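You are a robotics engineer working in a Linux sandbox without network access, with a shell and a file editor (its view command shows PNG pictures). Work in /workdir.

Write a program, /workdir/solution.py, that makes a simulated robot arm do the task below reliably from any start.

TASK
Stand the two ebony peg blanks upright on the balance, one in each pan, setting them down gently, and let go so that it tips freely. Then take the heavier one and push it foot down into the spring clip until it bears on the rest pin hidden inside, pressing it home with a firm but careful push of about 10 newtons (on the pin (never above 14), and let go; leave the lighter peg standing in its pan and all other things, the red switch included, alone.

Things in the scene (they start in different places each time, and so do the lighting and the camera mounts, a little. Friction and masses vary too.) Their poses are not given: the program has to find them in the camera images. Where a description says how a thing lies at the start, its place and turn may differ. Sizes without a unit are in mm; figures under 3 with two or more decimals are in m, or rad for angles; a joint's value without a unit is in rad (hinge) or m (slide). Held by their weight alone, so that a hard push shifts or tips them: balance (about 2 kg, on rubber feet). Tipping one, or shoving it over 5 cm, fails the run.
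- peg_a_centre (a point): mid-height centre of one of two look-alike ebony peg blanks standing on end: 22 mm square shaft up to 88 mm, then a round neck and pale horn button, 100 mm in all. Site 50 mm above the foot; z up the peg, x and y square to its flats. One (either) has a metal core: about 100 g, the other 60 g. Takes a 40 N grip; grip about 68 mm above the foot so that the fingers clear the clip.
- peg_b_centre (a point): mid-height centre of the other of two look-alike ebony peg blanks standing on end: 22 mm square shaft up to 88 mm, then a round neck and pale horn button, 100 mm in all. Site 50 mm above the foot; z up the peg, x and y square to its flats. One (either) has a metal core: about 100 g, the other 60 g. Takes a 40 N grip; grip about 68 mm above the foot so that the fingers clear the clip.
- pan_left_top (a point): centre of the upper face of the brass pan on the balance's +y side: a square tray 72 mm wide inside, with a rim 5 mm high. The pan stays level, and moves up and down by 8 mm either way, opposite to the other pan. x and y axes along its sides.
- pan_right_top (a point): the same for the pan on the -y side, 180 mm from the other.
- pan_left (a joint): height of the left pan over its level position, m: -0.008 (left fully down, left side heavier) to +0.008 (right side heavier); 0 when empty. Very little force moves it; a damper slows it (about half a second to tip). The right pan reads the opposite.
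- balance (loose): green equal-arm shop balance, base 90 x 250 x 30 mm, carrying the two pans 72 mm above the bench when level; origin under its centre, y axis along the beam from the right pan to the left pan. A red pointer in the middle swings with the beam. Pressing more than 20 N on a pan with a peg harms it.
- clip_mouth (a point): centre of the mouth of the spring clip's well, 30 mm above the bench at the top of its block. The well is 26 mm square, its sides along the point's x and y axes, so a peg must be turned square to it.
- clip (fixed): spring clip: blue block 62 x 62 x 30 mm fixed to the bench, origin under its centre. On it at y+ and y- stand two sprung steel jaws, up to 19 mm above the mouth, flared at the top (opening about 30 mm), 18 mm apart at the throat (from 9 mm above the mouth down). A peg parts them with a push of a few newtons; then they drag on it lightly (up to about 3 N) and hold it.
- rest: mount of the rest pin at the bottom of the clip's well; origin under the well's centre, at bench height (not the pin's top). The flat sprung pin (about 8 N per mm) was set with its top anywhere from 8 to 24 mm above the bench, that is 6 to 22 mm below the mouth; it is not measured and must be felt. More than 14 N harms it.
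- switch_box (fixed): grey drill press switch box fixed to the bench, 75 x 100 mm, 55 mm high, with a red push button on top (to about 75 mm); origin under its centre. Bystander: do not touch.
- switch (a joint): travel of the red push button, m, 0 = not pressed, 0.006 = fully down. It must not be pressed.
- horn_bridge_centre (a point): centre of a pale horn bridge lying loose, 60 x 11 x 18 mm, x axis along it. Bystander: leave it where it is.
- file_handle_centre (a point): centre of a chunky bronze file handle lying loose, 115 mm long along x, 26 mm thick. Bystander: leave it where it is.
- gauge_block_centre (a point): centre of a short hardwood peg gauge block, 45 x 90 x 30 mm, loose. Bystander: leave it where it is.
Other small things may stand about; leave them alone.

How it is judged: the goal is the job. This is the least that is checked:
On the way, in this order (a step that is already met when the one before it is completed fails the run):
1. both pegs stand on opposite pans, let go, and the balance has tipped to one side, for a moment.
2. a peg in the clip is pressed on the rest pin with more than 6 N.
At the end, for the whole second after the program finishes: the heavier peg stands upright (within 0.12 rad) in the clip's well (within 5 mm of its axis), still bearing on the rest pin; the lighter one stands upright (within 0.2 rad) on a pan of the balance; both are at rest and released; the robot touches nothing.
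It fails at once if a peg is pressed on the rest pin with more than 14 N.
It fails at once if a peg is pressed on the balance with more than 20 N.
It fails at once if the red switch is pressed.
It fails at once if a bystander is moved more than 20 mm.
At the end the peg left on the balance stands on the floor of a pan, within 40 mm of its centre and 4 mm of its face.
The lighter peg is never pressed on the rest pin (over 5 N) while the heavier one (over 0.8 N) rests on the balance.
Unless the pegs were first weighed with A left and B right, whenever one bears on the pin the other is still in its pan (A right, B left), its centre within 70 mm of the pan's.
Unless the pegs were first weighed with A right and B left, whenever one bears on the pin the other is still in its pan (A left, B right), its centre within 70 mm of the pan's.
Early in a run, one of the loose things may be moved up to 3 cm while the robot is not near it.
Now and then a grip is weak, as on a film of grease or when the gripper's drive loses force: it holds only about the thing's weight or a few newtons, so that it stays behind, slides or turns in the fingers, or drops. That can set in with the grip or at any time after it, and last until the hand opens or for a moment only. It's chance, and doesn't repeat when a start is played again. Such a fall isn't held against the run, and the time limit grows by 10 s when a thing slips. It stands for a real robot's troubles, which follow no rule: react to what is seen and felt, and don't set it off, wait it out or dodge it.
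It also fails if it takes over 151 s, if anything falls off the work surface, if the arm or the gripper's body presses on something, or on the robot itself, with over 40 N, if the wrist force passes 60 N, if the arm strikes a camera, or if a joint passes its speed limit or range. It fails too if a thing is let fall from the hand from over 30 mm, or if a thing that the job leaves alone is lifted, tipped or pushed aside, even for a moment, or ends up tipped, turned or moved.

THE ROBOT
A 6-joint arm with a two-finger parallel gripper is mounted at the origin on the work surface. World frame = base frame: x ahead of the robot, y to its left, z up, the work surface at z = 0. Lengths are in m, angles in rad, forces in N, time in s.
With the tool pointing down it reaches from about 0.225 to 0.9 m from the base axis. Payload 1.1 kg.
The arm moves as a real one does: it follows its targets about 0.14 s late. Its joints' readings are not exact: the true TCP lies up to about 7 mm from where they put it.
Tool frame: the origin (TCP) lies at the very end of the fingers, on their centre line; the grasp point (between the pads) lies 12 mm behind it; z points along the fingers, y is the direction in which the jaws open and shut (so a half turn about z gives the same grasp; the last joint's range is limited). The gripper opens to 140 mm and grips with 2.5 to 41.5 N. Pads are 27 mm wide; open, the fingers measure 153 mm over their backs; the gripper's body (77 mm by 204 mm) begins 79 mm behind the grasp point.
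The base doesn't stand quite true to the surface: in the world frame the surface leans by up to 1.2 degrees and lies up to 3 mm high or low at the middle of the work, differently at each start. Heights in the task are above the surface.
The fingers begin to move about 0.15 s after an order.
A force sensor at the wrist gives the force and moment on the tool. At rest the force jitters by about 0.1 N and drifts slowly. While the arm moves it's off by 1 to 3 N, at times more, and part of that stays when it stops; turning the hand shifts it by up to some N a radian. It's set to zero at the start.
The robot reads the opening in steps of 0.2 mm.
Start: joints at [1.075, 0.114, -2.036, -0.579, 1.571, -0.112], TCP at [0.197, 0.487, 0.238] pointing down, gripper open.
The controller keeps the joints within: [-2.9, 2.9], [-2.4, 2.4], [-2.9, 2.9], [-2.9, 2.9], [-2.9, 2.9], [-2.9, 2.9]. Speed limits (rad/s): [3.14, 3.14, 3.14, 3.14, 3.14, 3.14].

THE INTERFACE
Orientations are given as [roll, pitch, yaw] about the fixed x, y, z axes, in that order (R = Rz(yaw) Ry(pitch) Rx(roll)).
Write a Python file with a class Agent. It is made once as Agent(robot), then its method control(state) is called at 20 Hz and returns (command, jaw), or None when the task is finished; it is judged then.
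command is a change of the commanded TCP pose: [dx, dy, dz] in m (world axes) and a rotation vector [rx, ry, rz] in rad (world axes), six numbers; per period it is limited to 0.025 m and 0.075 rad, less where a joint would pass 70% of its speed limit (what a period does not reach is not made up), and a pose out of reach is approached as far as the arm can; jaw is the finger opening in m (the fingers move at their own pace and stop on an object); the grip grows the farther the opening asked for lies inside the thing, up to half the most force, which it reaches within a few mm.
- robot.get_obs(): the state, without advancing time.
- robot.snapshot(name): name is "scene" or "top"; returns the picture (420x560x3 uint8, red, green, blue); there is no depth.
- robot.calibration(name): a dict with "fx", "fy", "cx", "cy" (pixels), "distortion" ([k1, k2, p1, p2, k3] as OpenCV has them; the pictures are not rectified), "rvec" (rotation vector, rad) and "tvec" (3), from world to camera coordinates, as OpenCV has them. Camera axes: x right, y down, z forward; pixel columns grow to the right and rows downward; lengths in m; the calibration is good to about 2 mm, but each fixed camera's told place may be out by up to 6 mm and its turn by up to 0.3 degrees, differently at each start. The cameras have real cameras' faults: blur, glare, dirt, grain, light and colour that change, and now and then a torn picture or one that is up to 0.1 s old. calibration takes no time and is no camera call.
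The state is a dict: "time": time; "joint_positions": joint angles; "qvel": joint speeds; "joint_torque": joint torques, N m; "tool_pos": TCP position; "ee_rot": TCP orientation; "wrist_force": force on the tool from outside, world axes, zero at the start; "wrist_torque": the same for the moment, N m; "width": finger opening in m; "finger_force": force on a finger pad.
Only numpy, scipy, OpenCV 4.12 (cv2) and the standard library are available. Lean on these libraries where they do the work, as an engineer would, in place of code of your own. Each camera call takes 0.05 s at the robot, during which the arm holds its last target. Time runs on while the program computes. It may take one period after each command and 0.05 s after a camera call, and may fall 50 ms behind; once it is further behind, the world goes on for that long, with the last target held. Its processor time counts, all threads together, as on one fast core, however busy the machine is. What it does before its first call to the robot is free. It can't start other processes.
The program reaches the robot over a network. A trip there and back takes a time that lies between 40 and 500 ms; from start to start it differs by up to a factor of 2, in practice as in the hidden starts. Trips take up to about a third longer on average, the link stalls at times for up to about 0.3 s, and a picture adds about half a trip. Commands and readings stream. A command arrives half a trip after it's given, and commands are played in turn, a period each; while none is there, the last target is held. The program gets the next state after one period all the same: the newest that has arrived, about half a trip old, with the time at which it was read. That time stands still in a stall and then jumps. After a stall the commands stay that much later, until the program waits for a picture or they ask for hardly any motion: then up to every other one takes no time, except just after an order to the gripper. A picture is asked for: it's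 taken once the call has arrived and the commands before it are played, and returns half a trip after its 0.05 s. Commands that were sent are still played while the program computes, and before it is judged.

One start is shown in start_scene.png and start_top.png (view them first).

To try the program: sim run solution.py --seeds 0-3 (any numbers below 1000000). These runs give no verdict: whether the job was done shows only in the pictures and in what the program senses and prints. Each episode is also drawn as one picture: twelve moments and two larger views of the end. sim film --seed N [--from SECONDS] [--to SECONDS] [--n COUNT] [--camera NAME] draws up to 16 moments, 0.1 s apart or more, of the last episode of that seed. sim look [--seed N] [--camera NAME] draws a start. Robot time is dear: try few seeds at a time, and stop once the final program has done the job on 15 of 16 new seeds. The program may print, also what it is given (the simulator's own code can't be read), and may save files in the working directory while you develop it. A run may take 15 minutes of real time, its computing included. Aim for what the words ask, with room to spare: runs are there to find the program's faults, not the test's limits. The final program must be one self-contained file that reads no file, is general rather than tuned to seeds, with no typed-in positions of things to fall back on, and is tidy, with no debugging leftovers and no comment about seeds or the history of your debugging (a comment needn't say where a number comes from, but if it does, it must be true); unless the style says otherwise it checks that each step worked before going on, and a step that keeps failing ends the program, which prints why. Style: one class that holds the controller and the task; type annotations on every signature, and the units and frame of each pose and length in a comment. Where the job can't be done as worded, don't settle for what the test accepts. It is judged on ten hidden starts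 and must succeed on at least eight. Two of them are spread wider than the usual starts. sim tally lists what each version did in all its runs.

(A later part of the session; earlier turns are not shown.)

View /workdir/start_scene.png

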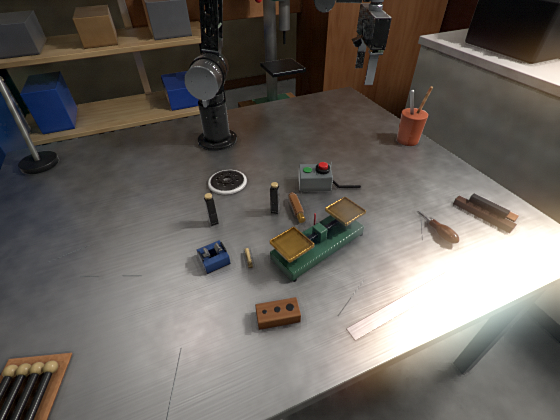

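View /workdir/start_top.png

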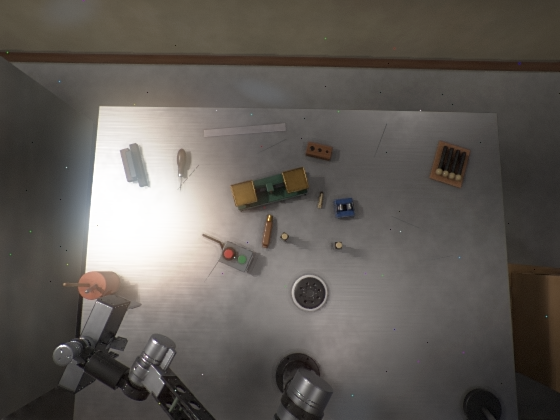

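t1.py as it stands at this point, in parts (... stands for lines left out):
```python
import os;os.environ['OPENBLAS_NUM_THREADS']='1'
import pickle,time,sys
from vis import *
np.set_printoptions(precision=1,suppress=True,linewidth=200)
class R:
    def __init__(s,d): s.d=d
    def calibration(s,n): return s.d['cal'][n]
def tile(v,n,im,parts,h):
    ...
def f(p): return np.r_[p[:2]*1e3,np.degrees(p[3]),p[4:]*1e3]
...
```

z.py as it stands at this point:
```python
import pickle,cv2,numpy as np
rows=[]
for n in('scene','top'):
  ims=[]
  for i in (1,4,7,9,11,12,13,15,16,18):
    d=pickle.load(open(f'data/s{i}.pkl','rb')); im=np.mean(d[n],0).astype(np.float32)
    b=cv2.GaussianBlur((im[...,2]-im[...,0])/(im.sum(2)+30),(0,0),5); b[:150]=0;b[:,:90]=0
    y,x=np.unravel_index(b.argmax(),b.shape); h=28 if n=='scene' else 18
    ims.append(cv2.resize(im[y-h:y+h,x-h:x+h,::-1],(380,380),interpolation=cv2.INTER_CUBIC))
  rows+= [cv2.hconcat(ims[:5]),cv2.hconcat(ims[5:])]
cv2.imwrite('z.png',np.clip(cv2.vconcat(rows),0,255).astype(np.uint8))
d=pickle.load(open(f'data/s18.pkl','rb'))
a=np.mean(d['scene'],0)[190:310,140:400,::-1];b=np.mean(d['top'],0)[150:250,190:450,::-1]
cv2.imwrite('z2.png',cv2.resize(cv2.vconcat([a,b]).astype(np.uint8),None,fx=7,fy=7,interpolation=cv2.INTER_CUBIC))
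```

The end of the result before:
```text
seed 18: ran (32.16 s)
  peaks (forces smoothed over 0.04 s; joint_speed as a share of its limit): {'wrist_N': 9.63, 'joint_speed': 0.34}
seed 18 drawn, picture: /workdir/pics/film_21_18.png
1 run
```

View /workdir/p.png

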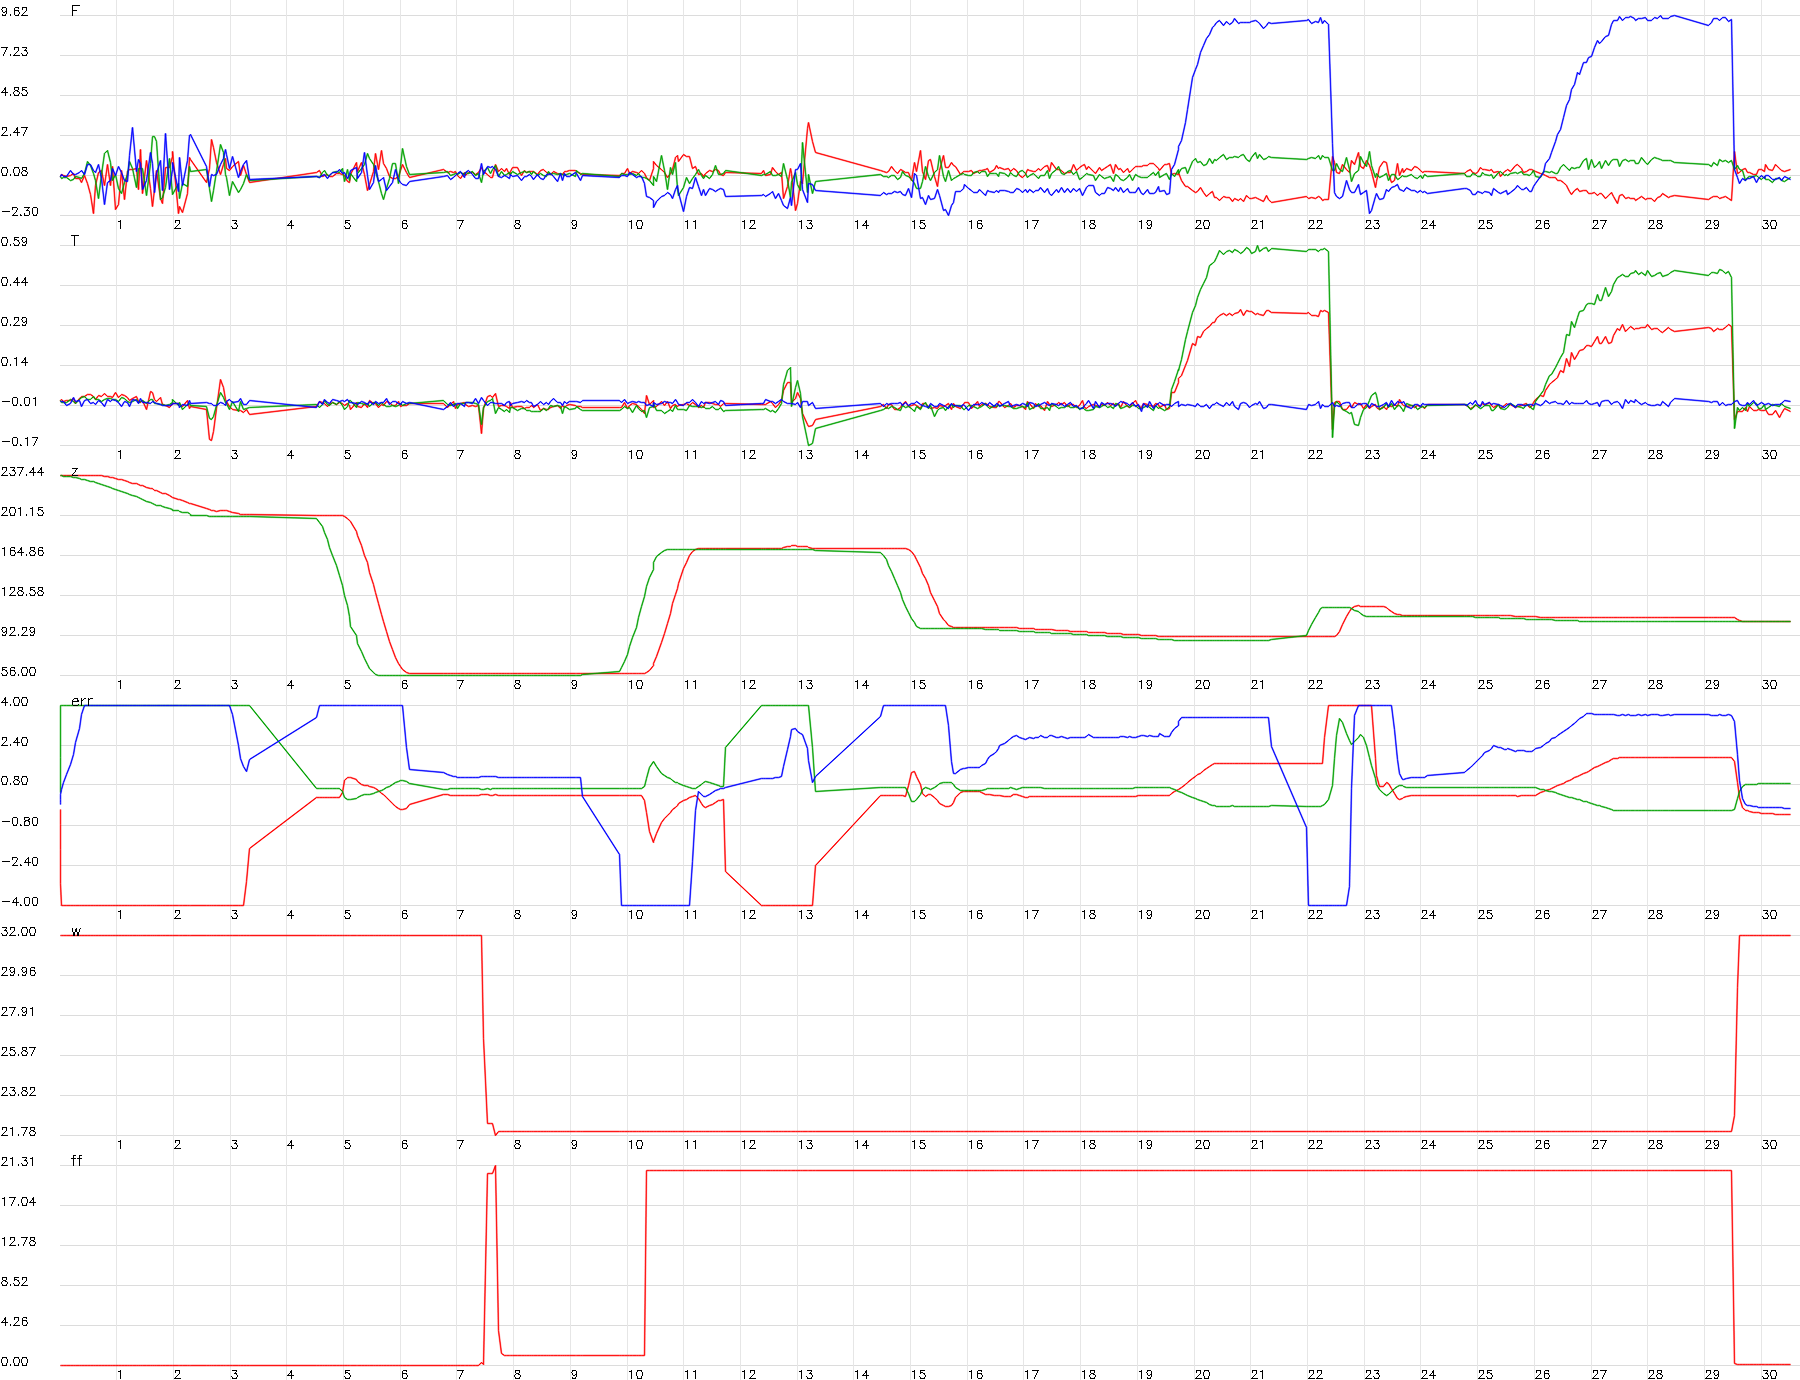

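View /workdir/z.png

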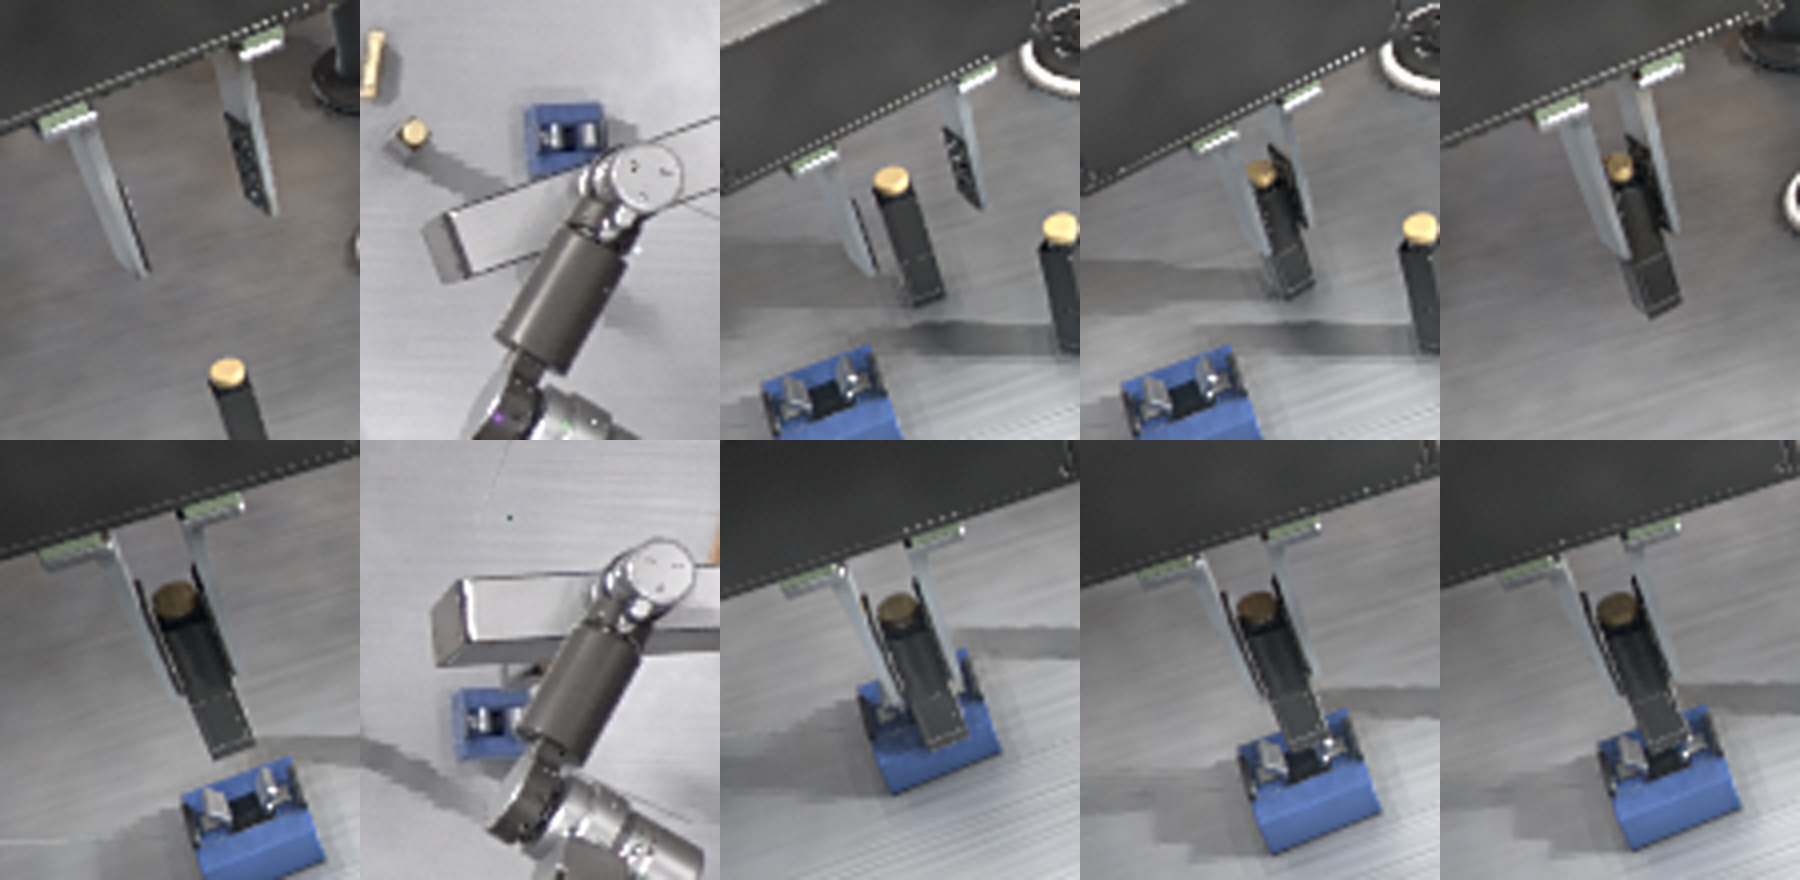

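```bash
cd /workdir; cat > solution.py <<'E'
"""Weigh two pegs on a balance and press the heavier one into a spring clip.

Lengths are in m, angles in rad, forces in N and times in s. Positions are in the
world frame unless a comment names another. A "pose" is [x, y, z, yaw] of the point
under a thing's centre. The two cameras and the arm disagree by some millimetres, so
a "sighting" keeps one pose per camera, fine moves rest on differences seen by one
camera, and heights are found by touch.
"""
from __future__ import annotations

from collections import deque
from typing import Any, Callable, Generator

import cv2
import numpy as np
from scipy.spatial.transform import Rotation
from scipy.special import expit

Array = np.ndarray
Part = tuple[str, Array]                # material, corners of a prism (lower ring, upper ring)
Model = Callable[[Array], list[Part]]   # pose -> parts in the world frame, rearmost first
Sighting = dict[str, Array]             # camera name -> pose
View = dict[str, Any]                   # camera name, picture and its colour maps
Steps = Generator[Array, None, Any]     # yields one arm command a period, returns a result

PERIOD = 0.05
CAMERAS = ("scene", "top")
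UP = np.array([0.0, 0.0, 1.0])
TRIES = 4

# Plan views cover the arm's reach in front of the base.
CELL = 0.0025                           # m per cell
MAP_ORIGIN = np.array([0.2, -0.6])      # m, world x and y of the first cell
MAP_SIZE = (280, 480)                   # cells along x and y

# Sizes, m; heights are above the bench or above the peg's foot.
PEG_WIDTH = 0.022
PEG_HEIGHT = 0.100
PAN_HEIGHT = 0.072
PAN_ARM = 0.090
PAN_TRAVEL = 0.008
MOUTH_HEIGHT = 0.030
JAW_HEIGHT = 0.019                      # above the mouth
TOUCH_OFFSET = 0.028                    # along the clip's x axis: block top, clear of the jaws
TIP_HEIGHT = 0.057                      # TCP above the foot of a gripped peg
CARRY_HEIGHT = 0.125                    # foot of a carried peg
TRAVEL_HEIGHT = 0.215                   # TCP of the empty hand
OPENING = 0.062

PIN_FORCE = 10.0                        # N on the rest pin
PUSH_LIMIT = 12.5                       # N on pin and jaws together
FIRM_GRIP = 12.0                        # N on a pad


class Agent:
    """Perception, arm control and the task, which runs as a generator of commands."""

    def __init__(self, robot: Any) -> None:
        self.robot = robot
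        self.cameras = {name: self.read_camera(name) for name in CAMERAS}
        self.state = robot.get_obs()
        self.position = np.array(self.state["tool_pos"], float)          # commanded TCP
        self.attitude = Rotation.from_euler("xyz", self.state["ee_rot"])  # commanded, tool to world
        self.home = self.position.copy()
        self.jaw = OPENING
        self.forces: deque[float] = deque(maxlen=40)    # upward wrist force, newest last
        self.backdrop = np.zeros(0)                     # scene picture with the arm out of the way
        self.balance: Sighting = {}
        self.clip: Sighting = {}
        self.loose: list[Sighting] = []                 # pegs standing on the bench
        self.on_pan: dict[int, Sighting] = {}           # by side: +1 left, -1 right
        self.set_down: dict[int, Array] = {}            # by side: foot position by the arm's reading
        self.reach: dict[str, Array] = {}               # by camera: held peg's foot as seen, less TCP
        self.slide = 0.0                                # m the held peg has slid down in the fingers
        self.steps = self.run()

    def control(self, state: dict[str, Any]) -> tuple[Array, float] | None:
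        self.state = state
        self.forces.append(float(state["wrist_force"][2]))
        command = next(self.steps, None)
        return None if command is None else (command, self.jaw)

    def report(self, text: str) -> None:
        print(f"[{self.state['time']:5.1f} s] {text}")

    # ------------------------------------------------------------------ shapes

    @staticmethod
    def turn(yaw: float, pitch: float = 0.0) -> Array:
        """Rotation matrix Rz(yaw) Ry(pitch)."""
        return cv2.Rodrigues(yaw * UP)[0] @ cv2.Rodrigues(np.array([0.0, pitch, 0.0]))[0]

    @staticmethod
    def wrap(angle: float, period: float) -> float:
        return (angle + period / 2) % period - period / 2

    @staticmethod
    def box(material: str, y: float, size_x: float, size_y: float, low: float, high: float) -> Part:
        """A box centred on (0, y); m, in the thing's own frame."""
        ring = np.array([[1, 1], [-1, 1], [-1, -1], [1, -1]]) * [size_x / 2, size_y / 2] + [0, y]
        return material, np.column_stack([np.tile(ring, (2, 1)), np.repeat([low, high], 4)])

    @staticmethod
    def disc(material: str, radius: float, low: float, high: float) -> Part:
        """A cylinder about the z axis; m, in the thing's own frame."""
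        angle = np.arange(20) * np.pi / 5
        return material, np.column_stack(
            [radius * np.cos(angle), radius * np.sin(angle), np.repeat([low, high], 10)])

    def placed(self, parts: list[Part], pose: Array) -> list[Part]:
        """Parts moved to a world pose; a fifth number in the pose is a pitch."""
        rotation = self.turn(*pose[3:])
        return [(material, corners @ rotation.T + pose[:3]) for material, corners in parts]

    def peg_model(self, pose: Array) -> list[Part]:
        return self.placed([self.box("ebony", 0, PEG_WIDTH, PEG_WIDTH, 0, 0.088),
                            self.disc("ebony", 0.007, 0.088, 0.095),
                            self.disc("horn", 0.010, 0.095, PEG_HEIGHT)], pose)

    def clip_model(self, pose: Array) -> list[Part]:
        parts = [self.box("block", 0, 0.062, 0.062, 0, MOUTH_HEIGHT),
                 self.box("well", 0, 0.026, 0.026, MOUTH_HEIGHT, 0.0301)]
        for side in (-1, 1):
            parts += [self.box("back", side * 0.029, 0.026, 0.004, MOUTH_HEIGHT, 0.042),
                      self.box("spring", side * 0.020, 0.020, 0.014, MOUTH_HEIGHT, 0.034),
                      self.box("jaw", side * 0.0135, 0.020, 0.006, 0.031, 0.048)]
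        return self.placed(parts, pose)

    def pans_model(self, pose: Array) -> list[Part]:
        return self.placed([self.box(f"pan {side}", side * PAN_ARM, 0.077, 0.077, 0.069, 0.077)
                            for side in (-1, 1)], pose)

    def pan_centre(self, side: int, camera: str = "top") -> Array:
        """World position of a level pan's face, as that camera sees it."""
        pose = self.balance[camera]
        return pose[:3] + self.turn(pose[3]) @ [0, side * PAN_ARM, PAN_HEIGHT]

    # ----------------------------------------------------------------- cameras

    def read_camera(self, name: str) -> dict[str, Array]:
        told = self.robot.calibration(name)
        camera = {key: np.array(told[key], float) for key in ("rvec", "tvec", "distortion")}
        camera["matrix"] = np.array([[told["fx"], 0, told["cx"]], [0, told["fy"], told["cy"]], [0, 0, 1]])
        camera["rotation"] = cv2.Rodrigues(camera["rvec"])[0]
        camera["eye"] = -camera["rotation"].T @ camera["tvec"]     # m, world
        return camera

    def project(self, name: str, points: Array) -> Array:
        """Pixels (column, row) of world points."""
        camera = self.cameras[name]
        return cv2.projectPoints(points, camera["rvec"], camera["tvec"],
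                                 camera["matrix"], camera["distortion"])[0][:, 0]

    def at_height(self, name: str, point: Array, z: float) -> Array:
        """The world point at height z on the camera's ray through a world point."""
        eye = self.cameras[name]["eye"]
        return eye + (point[:3] - eye) * (z - eye[2]) / (point[2] - eye[2])

    def stereo_height(self, sighting: Sighting, above: float) -> float:
        """World z of a thing's foot, from both cameras' rays to the point that far above it."""
        eyes = [self.cameras[name]["eye"] for name in CAMERAS]
        rays = [sighting[name][:3] + above * UP - eye for name, eye in zip(CAMERAS, eyes)]
        along = np.linalg.lstsq(np.column_stack([rays[0], -rays[1]]), eyes[1] - eyes[0], rcond=None)[0]
        return float(eyes[0][2] + along[0] * rays[0][2] - above)

    def look(self, name: str) -> View:
        """Take a picture and derive colour maps that are relative to the grey bench."""
        picture = np.asarray(self.robot.snapshot(name))
        small = cv2.resize(picture, None, fx=0.25, fy=0.25, interpolation=cv2.INTER_AREA)
        bench = cv2.resize(cv2.medianBlur(small, 35), picture.shape[1::-1]).astype(np.float32) + 5
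        image = picture.astype(np.float32)
        even = cv2.GaussianBlur(image, (0, 0), 0.6) * bench.mean(2, keepdims=True) / bench
        grey = even.mean(2)
        red, green, blue = cv2.split(even / (grey[..., None] + 25))
        around = cv2.morphologyEx(grey, cv2.MORPH_CLOSE, np.ones((19, 19), np.uint8))
        return {"name": name, "image": image, "tint": 100 * np.dstack([red - green, green - blue]),
                "yellow": np.clip(np.minimum(red, green) - blue - np.maximum(green - red, 0), 0, 0.35),
                "green": np.clip(green - np.maximum(red, (red + blue) / 2), 0, 0.2),
                "blue": np.clip(blue - np.maximum(red, green), 0, 0.25),
                "red": np.clip(red - green - 2 * np.abs(green - blue), 0, 1),
                "dark": np.clip(1 - (even.max(2) + 3) / (around + 3), 0, 0.4)}

    def plan(self, view: View, layer: Array, z: float) -> Array:
        """An image layer laid on the level plane at world height z."""
        camera = self.cameras[view["name"]]
        to_camera = np.column_stack([camera["rotation"][:, :2] * CELL,
                                     camera["rotation"] @ np.r_[MAP_ORIGIN, z] + camera["tvec"]])
        maps = cv2.initUndistortRectifyMap(camera["matrix"], camera["distortion"],
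                                           np.linalg.inv(to_camera), np.eye(3), MAP_SIZE, cv2.CV_32FC1)
        return cv2.remap(layer, *maps, cv2.INTER_LINEAR)

    @staticmethod
    def shifted(plan: Array, offset: Array) -> Array:
        """A plan whose cells hold the value found at a world offset (m) from them."""
        return cv2.warpAffine(plan, np.column_stack([np.eye(2), -offset[:2] / CELL]), MAP_SIZE)

    @staticmethod
    def near(centre: Array, radius: float) -> Array:
        """Plan mask of the cells within a radius (m) of a world point."""
        cell = np.rint((centre[:2] - MAP_ORIGIN) / CELL).astype(int).tolist()
        return cv2.circle(np.zeros(MAP_SIZE[::-1], np.float32), cell, round(radius / CELL), 1, -1)

    @staticmethod
    def peak(plan: Array) -> tuple[Array, float]:
        """World x and y of a plan's best cell, and its value."""
        _, value, _, cell = cv2.minMaxLoc(plan)
        return MAP_ORIGIN + CELL * np.array(cell), value

    @staticmethod
    def blobs(layer: Array, sigma: float) -> Array:
        return np.maximum(cv2.GaussianBlur(layer, (0, 0), sigma) - cv2.GaussianBlur(layer, (0, 0), 2 * sigma), 0)

    # ----------------------------------------------------------- model fitting

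    @staticmethod
    def coverage(polygon: Array, pixels: Array) -> Array:
        """Share of each pixel (2 x n) that lies inside a convex polygon, with blurred edges."""
        edges = np.roll(polygon, -1, 0) - polygon
        normals = edges[:, ::-1] * [-1, 1] / (np.hypot(*edges.T)[:, None] + 1e-9)
        normals *= np.sign(np.sum(normals * (polygon.mean(0) - polygon)))
        depth = (normals @ pixels - np.sum(normals * polygon, 1)[:, None]).min(0)
        return expit(np.maximum(depth / 0.38, -15))

    def render(self, name: str, parts: list[Part], pixels: Array) -> tuple[Array, list[Array], list[Array]]:
        """Share of each pixel taken by the background, by each material and by each tall side face."""
        eye = self.cameras[name]["eye"]
        background = np.ones(pixels.shape[1])
        materials: dict[str, Array] = {}
        faces = []
        for material, corners in reversed(parts):
            points = self.project(name, corners)
            outline = points[cv2.convexHull(points.astype(np.float32), returnPoints=False)[:, 0]]
            share = background * self.coverage(outline, pixels)
            background = background - share
            materials[material] = materials.get(material, 0) + share
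            if len(corners) == 8 and np.linalg.norm(corners[4] - corners[0]) > 0.02:
                for face in ([0, 1, 5, 4], [1, 2, 6, 5], [2, 3, 7, 6], [3, 0, 4, 7]):
                    middle = corners[face].mean(0)
                    normal, ray = middle - corners.mean(0), eye - middle
                    facing = normal @ ray / np.sqrt((normal @ normal) * (ray @ ray))
                    if facing > 0:
                        faces.append(min(1, 5 * facing) * share * self.coverage(points[face], pixels))
        return background, list(materials.values()), faces

    def fit(self, view: View, model: Model, start: Array, free: list[int], layer: str = "image",
            rounds: int = 10, backdrop: Array | None = None) -> tuple[Array, float]:
        """Adjust the free entries of a pose until the rendered model matches the picture.

        The colours of the parts and of a smooth background are solved for at each trial pose.
        Returns the pose and the share of the picture's variance that stays unexplained.
        """
        name = view["name"]
        mask = np.zeros(view[layer].shape[:2], np.uint8)
        for _, corners in model(start):
            cv2.fillConvexPoly(mask, cv2.convexHull(np.rint(self.project(name, corners)).astype(np.int32)), 1)
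        rows, columns = np.nonzero(cv2.dilate(mask, cv2.getStructuringElement(cv2.MORPH_ELLIPSE, (9, 9))))
        if len(rows) < 50:
            return start, 1.0
        pixels = np.array([columns, rows], float)
        seen = view[layer][rows, columns].astype(float)
        pitch = max(7, int(np.sqrt(len(rows) / 20)))
        knots = (np.unique(pixels // pitch, axis=1) + 0.5) * pitch
        shading = np.exp(-np.minimum(((pixels[:, None] - knots[..., None]) ** 2).sum(0) / (0.8 * pitch ** 2), 20))
        if backdrop is not None:
            shading = np.vstack([shading, backdrop[rows, columns].T / 20])
        unit = np.diag(np.where(np.arange(len(start)) < 3, 0.001, 0.03))[free]     # m and rad per step

        def misfit(pose: Array, weight: Array) -> Array:
            background, materials, faces = self.render(name, model(pose), pixels)
            basis = np.vstack([background, *materials, *faces, shading * background]) * weight
            ridge = np.diag(np.where(np.arange(len(basis)) <= len(materials), 1e-3, 0.5))
            target = seen * weight[:, None]
            return (basis.T @ np.linalg.solve(basis @ basis.T + ridge, basis @ target) - target).ravel()

        pose, weight = np.array(start, float), np.ones(len(rows))
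        for count in range(rounds):
            residual = misfit(pose, weight)
            slope = np.array([(misfit(pose + 0.1 * step, weight) - residual) / 0.1 for step in unit])
            change = np.clip(-1.3 * np.linalg.lstsq(slope.T, residual, rcond=None)[0], -3, 3)
            pose += change @ unit
            error = np.linalg.norm(residual.reshape(seen.shape), axis=1) / weight
            if count >= 2:
                weight = 1 / np.hypot(1, error / (3 * np.median(error) + 5))
            if count > 3 and np.abs(change).max() < 0.04:
                break
        return pose, float(np.mean(error ** 2) / (seen.var(0).sum() + 1e-6))

    def best_fit(self, view: View, model: Model, starts: list[Array], layer: str = "image") -> tuple[Array, float]:
        """Fit x, y and yaw from several starting poses and refine the best."""
        poses, misfits = zip(*(self.fit(view, model, start, [0, 1, 3], layer, 5) for start in starts))
        return self.fit(view, model, poses[int(np.argmin(misfits))], [0, 1, 3], layer)

    # ---------------------------------------------------------- finding things

    def find_balance(self, view: View) -> Array:
        """Pose of the balance: two brass squares with green between them."""
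        brass = self.plan(view, view["yellow"], PAN_HEIGHT)
        brass = np.maximum(3 * cv2.blur(brass, (27, 27)) - cv2.blur(brass, (45, 45)), 0)
        green = np.sqrt(np.abs(cv2.blur(self.plan(view, view["green"], 0.03), (31, 31))))
        yaws = np.arange(-np.pi / 2, np.pi / 2, 0.05)
        arms = [PAN_ARM * self.turn(yaw)[:, 1] for yaw in yaws]
        places, scores = zip(*(self.peak(self.shifted(brass, arm) * self.shifted(brass, -arm) * green)
                               for arm in arms))
        best = int(np.argmax(scores))
        return self.fit(view, self.pans_model, np.r_[places[best], 0, yaws[best]], [0, 1, 3], "tint")[0]

    def find_clip(self, views: dict[str, View]) -> Sighting:
        blue = {name: self.blobs(self.plan(view, view["blue"], 0.018), 8) for name, view in views.items()}
        area = self.near(self.peak(blue["top"] * blue["scene"])[0], 0.03)
        place = {name: self.peak(blue[name] * area)[0] for name in CAMERAS}
        top, _ = self.best_fit(views["top"], self.clip_model,
                               [np.r_[place["top"], 0, yaw] for yaw in np.arange(-4, 4) * np.pi / 8])
        top[3] = self.wrap(top[3], np.pi)
        scene, _ = self.best_fit(views["scene"], self.clip_model, [top, np.r_[place["scene"], 0, top[3]]], "tint")
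        return {"top": top, "scene": self.fit(views["scene"], self.clip_model, scene, [0, 1, 3])[0]}

    def peg_evidence(self, view: View, z: float) -> Array:
        """Plan of how much it looks as if a peg stood with its foot at world height z."""
        if view["name"] == "top":
            pale = cv2.GaussianBlur(self.plan(view, view["yellow"], z + PEG_HEIGHT), (0, 0), 2)
            ring = cv2.circle(np.zeros((17, 17), np.uint8), (8, 8), 8, 1)
            return np.maximum(pale - cv2.dilate(pale, ring), 0)
        button = self.plan(view, self.blobs(view["yellow"], 2), z + 0.098)
        shaft = np.sort([self.plan(view, view["dark"], z + height) for height in np.linspace(0.01, 0.07, 5)], 0)
        return button * cv2.GaussianBlur(shaft[:4].mean(0), (0, 0), 1.5)

    def fit_peg(self, view: View, foot: Array) -> tuple[Array, float]:
        return self.best_fit(view, self.peg_model, [np.r_[foot[:3], yaw] for yaw in np.arange(3) * np.pi / 6])

    def find_standing_pegs(self, views: dict[str, View], count: int) -> list[Sighting]:
        """Up to so many pegs that stand on the bench."""
        evidence = {name: self.peg_evidence(view, 0.0) for name, view in views.items()}
        joint = evidence["top"] * cv2.dilate(evidence["scene"], np.ones((17, 17), np.uint8))
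        found: list[Sighting] = []
        for _ in range(count + 2):
            place, score = self.peak(joint)
            if len(found) == count or score < 3e-4:
                break
            area = self.near(place, 0.03)
            joint *= 1 - area
            top, top_misfit = self.fit_peg(views["top"], np.r_[place, 0])
            scene, scene_misfit = self.fit_peg(views["scene"], np.r_[self.peak(evidence["scene"] * area)[0], 0])
            print('   cand %.2f %.2f %.2f' % (score * 1e3, top_misfit, scene_misfit), top * [1e3, 1e3, 0, 57.3], scene * [1e3, 1e3, 0, 57.3])  #DBG
            if top_misfit + scene_misfit < 1.0:
                found.append({"top": top, "scene": scene})
        return found
#TASK
    def run(self): yield 0
E
cat > off.py <<'E'
import os;os.environ['OPENBLAS_NUM_THREADS']='1'
import pickle,time,sys
from solution import *
np.set_printoptions(precision=1,suppress=True,linewidth=200)
class R:
    def __init__(s,d): s.d=d; s.im=None
    def calibration(s,n): return s.d['cal'][n]
    def get_obs(s): return dict(tool_pos=np.zeros(3),ee_rot=np.zeros(3),time=0)
    def snapshot(s,n): return s.im
def mk(d): return Agent(R(d))
def view(a,n,im): a.robot.im=im; return a.look(n)
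def tile(v,n,im,parts,h,S=180):
    c=v.project(n,np.vstack([p for _,p in parts])); c=np.rint((c.min(0)+c.max(0))/2).astype(int); k=S/(2*h)
    t=im[c[1]-h:c[1]+h,c[0]-h:c[0]+h,::-1].astype(np.float32); t=np.clip(cv2.resize(t*min(3,130/t.mean()),(S,S),interpolation=cv2.INTER_CUBIC),0,255).astype(np.uint8)
    for _,p in parts: cv2.polylines(t,[cv2.convexHull(np.rint((v.project(n,p)-c+h+.5)*k-.5).astype(np.int32))],True,(0,0,255))
    return t
def sheet(ts,n,out='z.png'):
    ts=ts+[ts[0]*0]*(-len(ts)%n); cv2.imwrite(out,cv2.vconcat([cv2.hconcat(ts[i:i+n]) for i in range(0,len(ts),n)]))
def f(p): return np.r_[p[:3]*1e3,np.degrees(p[3:])]
E
cat > t2.py <<'E'
from off import *
ts=[]
for i in range(20):
    d=pickle.load(open(f'data/s{i}.pkl','rb')); a=mk(d); print('seed',i)
    for k in (0,1):
        t0=time.process_time()
        V={n:view(a,n,d[n][k]) for n in CAMERAS}
        b={n:a.find_balance(V[n]) for n in V}; c=a.find_clip(V)
        print('  bal',f(b['top']),f(b['scene']-b['top']),'clip',f(c['top']),f(c['scene']-c['top']),'%.1f'%(time.process_time()-t0))
    a.find_standing_pegs(V,3)
    for n in V: ts+=[tile(a,n,d[n][1],a.pans_model(b[n]),60),tile(a,n,d[n][1],a.clip_model(c[n]),25)]
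sheet(ts,8)
E
python3 t2.py
```

View /workdir/z.png

```text
seed 0
  bal [657.6  53.2   0.  -11.5] [-16.    3.1   0.    1.8] clip [ 627.6 -267.2    0.   -14.7] [-9.8 -3.7  0.   0.6] 0.8
  bal [657.6  53.2   0.  -11.5] [-16.1   3.1   0.    2. ] clip [ 627.6 -267.3    0.   -14.8] [-9.7 -3.8  0.   0.7] 0.7
   cand 6.39 0.06 0.16 [ 384.8 -320.7    0.    30.3] [ 371.2 -324.     0.    24.3]
   cand 4.80 0.22 0.17 [ 474.  -125.6    0.    29.7] [ 458.4 -127.1    0.    48.6]
seed 1
  bal [567.1  46.8   0.    9.5] [ 10.5 -10.6   0.    0.1] clip [ 685.2 -132.6    0.    13.1] [ 32.8 -10.9   0.   -2.2] 0.7
  bal [567.1  46.8   0.    9.5] [ 10.5 -10.6   0.    0.1] clip [ 685.2 -132.4    0.    12.7] [ 32.7 -11.1   0.   -1.6] 0.6
   cand 5.47 0.17 0.10 [ 370.4 -294.3    0.    25. ] [ 379.2 -302.5    0.    14.2]
   cand 4.24 0.11 0.09 [ 524.6 -152.8    0.    15.2] [ 533.2 -163.2    0.     8.4]
seed 2
  bal [597.3  31.1   0.  -33.4] [-5.1  0.6  0.   1.1] clip [ 527.9 -162.5    0.   -21.8] [-0.9  2.2  0.   2. ] 0.7
  bal [597.2  31.1   0.  -33.4] [-5.   0.4  0.   1.2] clip [ 528.  -162.4    0.   -21.8] [-1.  2.  0.  2.] 0.7
   cand 5.27 0.22 0.07 [ 503.4 -267.3    0.    40.5] [ 504.9 -263.7    0.    25.4]
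   cand 4.22 0.23 0.23 [ 418.6 -131.1    0.     4.1] [ 419.4 -130.     0.     7.3]
   cand 0.74 0.18 0.63 [ 740.3 -525.     0.    54. ] [ 759.7 -531.     0.    66.9]
seed 3
  bal [549.5 109.3   0.    0.3] [4.  2.2 0.  0.6] clip [ 624.1 -312.     0.   -34.6] [ 3.4  5.3  0.  -0.3] 0.7
  bal [549.5 109.3   0.    0.3] [4.1 2.1 0.  0.5] clip [ 624.2 -312.     0.   -34.6] [ 3.4  5.3  0.  -0.3] 0.7
   cand 7.79 0.16 0.08 [ 425.9 -221.4    0.    55.3] [ 434.7 -219.1    0.    50.8]
   cand 7.18 0.23 0.06 [ 514.2 -137.2    0.   -22.4] [ 519.6 -133.1    0.    62.5]
   cand 0.62 0.21 0.29 [520.5 114.6   0.    2. ] [511.3 111.7   0.  -25.8]
seed 4
  bal [652.4 198.5   0.   16.5] [-4.3  6.2  0.   0.4] clip [ 586.1 -203.9    0.    -1.3] [-2.4 -0.4  0.   1. ] 0.7
  bal [652.3 199.1   0.   16.6] [-4.2  5.5  0.   0.4] clip [ 586.1 -203.9    0.    -1.3] [-2.5 -0.5  0.   1. ] 0.7
   cand 7.75 0.30 0.09 [ 498.2 -122.     0.    34. ] [ 488.7 -120.7    0.    54.3]
   cand 6.67 0.17 0.08 [582.9  35.5   0.   57.8] [575.4  39.    0.   52.3]
   cand 1.54 0.38 0.18 [508.4  31.3   0.   78.2] [502.1   3.4   0.   80.8]
seed 5
  bal [645.2  85.1   0.  -12. ] [ 2.3 -0.4  0.   1.3] clip [ 559.8 -129.9    0.   -17.3] [ 6.6 -3.4  0.   0.7] 0.7
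  bal [645.2  85.1   0.  -12. ] [ 2.5 -0.3  0.   1.3] clip [ 559.8 -129.9    0.   -17.4] [ 6.6 -3.6  0.   1. ] 0.7
   cand 4.34 0.11 0.12 [ 447.9 -252.2    0.    10.4] [ 456.7 -257.2    0.    14.7]
   cand 2.68 0.22 0.20 [436.4 -91.    0.   79.1] [439.2 -94.8   0.   68.5]
seed 6
  bal [648.6  36.1   0.  -12.1] [1.5 3.6 0.  0.6] clip [ 589.3 -320.9    0.    -7.2] [1.8 2.3 0.  0.2] 0.6
  bal [648.8  35.9   0.  -12.1] [1.  3.9 0.  0.8] clip [ 589.5 -320.7    0.    -4.1] [ 2.2  1.9  0.  -2.9] 0.7
   cand 7.77 0.13 0.06 [ 508.2 -203.6    0.    14.8] [ 507.8 -200.9    0.    12.3]
   cand 6.80 0.20 0.06 [ 614.4 -243.3    0.    25.4] [ 615.5 -241.     0.    10. ]
   cand 2.24 0.15 0.40 [502.5  74.9   0.   79.9] [502.7  60.7   0.   -7.1]
seed 7
  bal [615.4  86.4   0.  -17.6] [-3.5  6.5  0.   0.9] clip [ 643.8 -184.3    0.    10.2] [0.  1.9 0.  1.4] 0.7
  bal [615.3  86.4   0.  -17.5] [-3.5  6.5  0.   0.9] clip [ 643.9 -184.4    0.    10.5] [-0.1  2.   0.   1.1] 0.7
   cand 4.73 0.06 0.06 [ 578.9 -251.6    0.    36.2] [ 579.7 -249.1    0.    27.9]
   cand 4.63 0.15 0.07 [ 509.  -104.3    0.    26.2] [ 507.8 -100.7    0.     8.7]
   cand 0.88 0.34 0.36 [490.2 102.9   0.   -6.4] [490.8  76.9   0.   63.7]
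seed 8
  bal [644.5 145.9   0.  -10. ] [10.3 -1.   0.   0. ] clip [ 653.8 -225.9    0.     3.8] [8.4 1.7 0.  0.6] 0.6
  bal [644.5 146.    0.  -10. ] [10.3 -1.   0.   0.1] clip [ 653.8 -225.8    0.     3.9] [8.4 1.7 0.  0.5] 0.7
   cand 6.78 0.30 0.14 [ 462.3 -125.1    0.   -28. ] [ 470.4 -122.3    0.    58.6]
   cand 6.46 0.09 0.20 [ 390.4 -287.     0.    54.8] [ 397.3 -283.9    0.    50.8]
seed 9
  bal [663.8 121.6   0.    1.9] [-7.8  0.2  0.  -0.1] clip [ 579.8 -140.1    0.     2.1] [-9.4 -0.6  0.   0.5] 0.7
  bal [664.  121.8   0.    1.9] [-8.   0.   0.  -0.1] clip [ 579.9 -140.4    0.    -0.2] [-9.5 -0.3  0.   2.9] 0.7
   cand 5.17 0.18 0.06 [ 461.7 -253.4    0.    36.9] [ 447.6 -253.5    0.    23.2]
   cand 4.63 0.36 0.34 [450.  -31.4   0.   35. ] [436.4 -31.8   0.   51.7]
   cand 1.27 0.26 0.41 [532.2  90.5   0.   63.7] [535.9  79.6   0.   65.2]
seed 10
  bal [624.8 188.2   0.  -21.3] [-0.3  7.5  0.   0.4] clip [ 550.1 -246.8    0.    -3.2] [4.9 3.2 0.  1.4] 0.7
  bal [624.7 188.2   0.  -21.3] [-0.3  7.6  0.   0.4] clip [ 550.1 -246.8    0.    -3.1] [4.9 3.2 0.  1.2] 0.7
   cand 8.02 0.14 0.08 [ 475.5 -239.     0.     8.6] [ 477.5 -234.2    0.    10.9]
   cand 7.05 0.12 0.06 [ 630.7 -163.7    0.    47.2] [ 633.1 -159.8    0.    51.2]
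   cand 1.02 0.44 0.32 [498.6 109.7   0.   -8.2] [496.4  81.1   0.  -21.7]
seed 11
  bal [555.7  20.9   0.  -37.5] [ 6.5 -4.7  0.   0.1] clip [ 648.8 -196.8    0.    -1.1] [ 4.3 -3.8  0.   1.2] 0.7
  bal [555.7  20.9   0.  -37.5] [ 6.5 -4.8  0.   0.1] clip [ 648.9 -196.7    0.    -1.1] [ 4.1 -3.9  0.   1.2] 0.7
   cand 4.96 0.11 0.05 [ 359.1 -349.     0.    11. ] [ 364.4 -351.9    0.    10.6]
   cand 4.53 0.19 0.06 [ 517.3 -160.1    0.     7.3] [ 521.7 -162.2    0.    -2.1]
seed 12
  bal [657.8  58.2   0.   -1.6] [ 3.3 -1.8  0.  -0.5] clip [ 661.9 -180.2    0.    -7.3] [ 0.4 -3.   0.   0.7] 0.7
  bal [657.8  58.2   0.   -1.6] [ 3.3 -1.8  0.  -0.5] clip [ 661.9 -180.3    0.    -7.4] [ 0.4 -3.   0.   0.8] 0.7
   cand 4.32 0.13 0.04 [ 531.5 -283.7    0.   -18.6] [ 534.2 -285.2    0.   -10.7]
   cand 3.83 0.24 0.08 [526.5 -25.6   0.   34.4] [529.8 -29.8   0.    9.2]
   cand 0.96 0.22 0.30 [522.7 141.    0.   66.7] [533.1 124.8   0.   22.5]
seed 13
  bal [660.9 115.8   0.  -14.8] [-4.8 -2.6  0.   0.3] clip [ 481.2 -210.8    0.   -33.7] [-4.8 -1.4  0.   1.1] 0.7
  bal [660.9 115.7   0.  -14.8] [-4.7 -2.5  0.   0.3] clip [ 481.  -211.     0.   -33.8] [-4.6 -1.2  0.   1.2] 0.6
   cand 4.44 0.34 0.05 [ 546.8 -131.3    0.    46.4] [ 541.  -133.1    0.    54.5]
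   cand 3.03 0.27 0.10 [540.2 -16.5   0.   83.7] [533.2 -17.3   0.   -8.5]
   cand 0.31 0.15 0.31 [ 779.8 -531.8    0.    25.9] [ 768.1 -524.     0.   -18.6]
seed 14
  bal [572.9  11.4   0.   14.7] [ 0.3 -0.3  0.  -0.6] clip [ 591.1 -229.6    0.    11.9] [-1.9 -1.5  0.   0.5] 0.6
  bal [572.9  11.3   0.   14.8] [ 0.1 -0.1  0.  -0.6] clip [ 591.3 -229.6    0.    12.1] [-1.5 -1.3  0.   0.7] 0.6
   cand 6.64 0.15 0.12 [ 507.3 -151.5    0.   -15.1] [ 506.2 -152.6    0.    67.8]
   cand 3.90 0.21 0.09 [485.7  -0.7   0.   16.7] [484.5  -4.1   0.    2.4]
   cand 0.41 0.54 0.24 [ 625.6 -138.5    0.    71.9] [ 605.8 -118.2    0.    82.5]
seed 15
  bal [594.3 231.9   0.   -8.9] [ 2.6 -3.4  0.   1. ] clip [ 694.3 -165.2    0.     3.1] [ 6.3 -6.4  0.   1.4] 0.7
  bal [594.3 231.9   0.   -8.9] [ 2.7 -3.4  0.   1. ] clip [ 694.3 -165.2    0.     3.2] [ 6.4 -6.5  0.   1.4] 0.7
   cand 5.17 0.08 0.06 [ 429.3 -292.1    0.    -2.9] [ 442.7 -295.1    0.    80.5]
   cand 5.05 0.16 0.07 [517.9 -48.5   0.   13. ] [524.8 -52.9   0.    3. ]
seed 16
  bal [681.6 114.9   0.    7.6] [ 7.9  8.6  0.  -0.4] clip [ 558.9 -347.5    0.     5.6] [36.5 17.1  0.   3.3] 0.7
  bal [681.7 115.    0.    7.6] [ 7.9  8.5  0.  -0.4] clip [ 558.8 -347.5    0.     5.7] [37.2 17.3  0.   3.3] 0.7
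   cand 4.10 0.19 0.06 [ 508.1 -172.6    0.   -23.5] [ 513.1 -162.8    0.    68.4]
   cand 3.58 0.15 0.39 [ 402.3 -149.     0.   -11.1] [ 408.5 -139.6    0.    -3.2]
seed 17
  bal [586.6  67.8   0.    0.6] [ 8.  -5.4  0.   1.2] clip [ 599.1 -345.9    0.   -16.8] [ 33.8 -11.6   0.    9.2] 0.7
  bal [586.6  67.7   0.    0.6] [ 8.  -5.4  0.   1.2] clip [ 599.1 -345.8    0.   -16.7] [ 33.7 -11.6   0.    9. ] 0.7
   cand 5.57 0.21 0.08 [ 441.9 -133.6    0.     1.8] [ 454.9 -140.2    0.    65.6]
   cand 4.90 0.24 0.17 [469.2 -31.1   0.    5.4] [479.4 -37.6   0.    6.6]
   cand 0.31 0.14 0.25 [586.5  67.8   0.   -0.9] [596.7  83.2   0.   59.4]
seed 18
  bal [666.9 146.1   0.   -0.4] [ 1.7  2.4  0.  -0.2] clip [ 575.4 -280.8    0.     3.9] [ 4.5 -0.2  0.  -0.7] 0.7
  bal [666.9 146.1   0.   -0.4] [ 1.7  2.4  0.  -0.2] clip [ 575.3 -280.9    0.     3.9] [ 4.7 -0.1  0.  -0.7] 0.7
   cand 6.78 0.15 0.06 [ 483.9 -214.7    0.     6.8] [ 490.5 -214.3    0.     2.2]
   cand 5.59 0.14 0.09 [ 567.9 -134.7    0.    44.7] [ 571.2 -134.5    0.    46.5]
seed 19
  bal [643.  153.6   0.   -4.5] [-9.5 -0.8  0.   0.7] clip [ 524.1 -163.4    0.    22.6] [-4.9 -5.9  0.   0.5] 0.7
  bal [643.  153.6   0.   -4.5] [-9.6 -0.8  0.   0.6] clip [ 524.1 -163.4    0.    22.4] [-4.9 -5.8  0.   0.7] 0.7
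   cand 5.12 0.10 0.06 [ 352.1 -314.1    0.    18.2] [ 348.4 -319.7    0.    19.6]
   cand 3.61 0.21 0.52 [450.8 -28.1   0.   59.2] [439.9 -30.3   0.   55.6]
   cand 0.48 0.40 0.38 [531.1  77.5   0.   -8.9] [530.9  46.4   0.   58.2]
```

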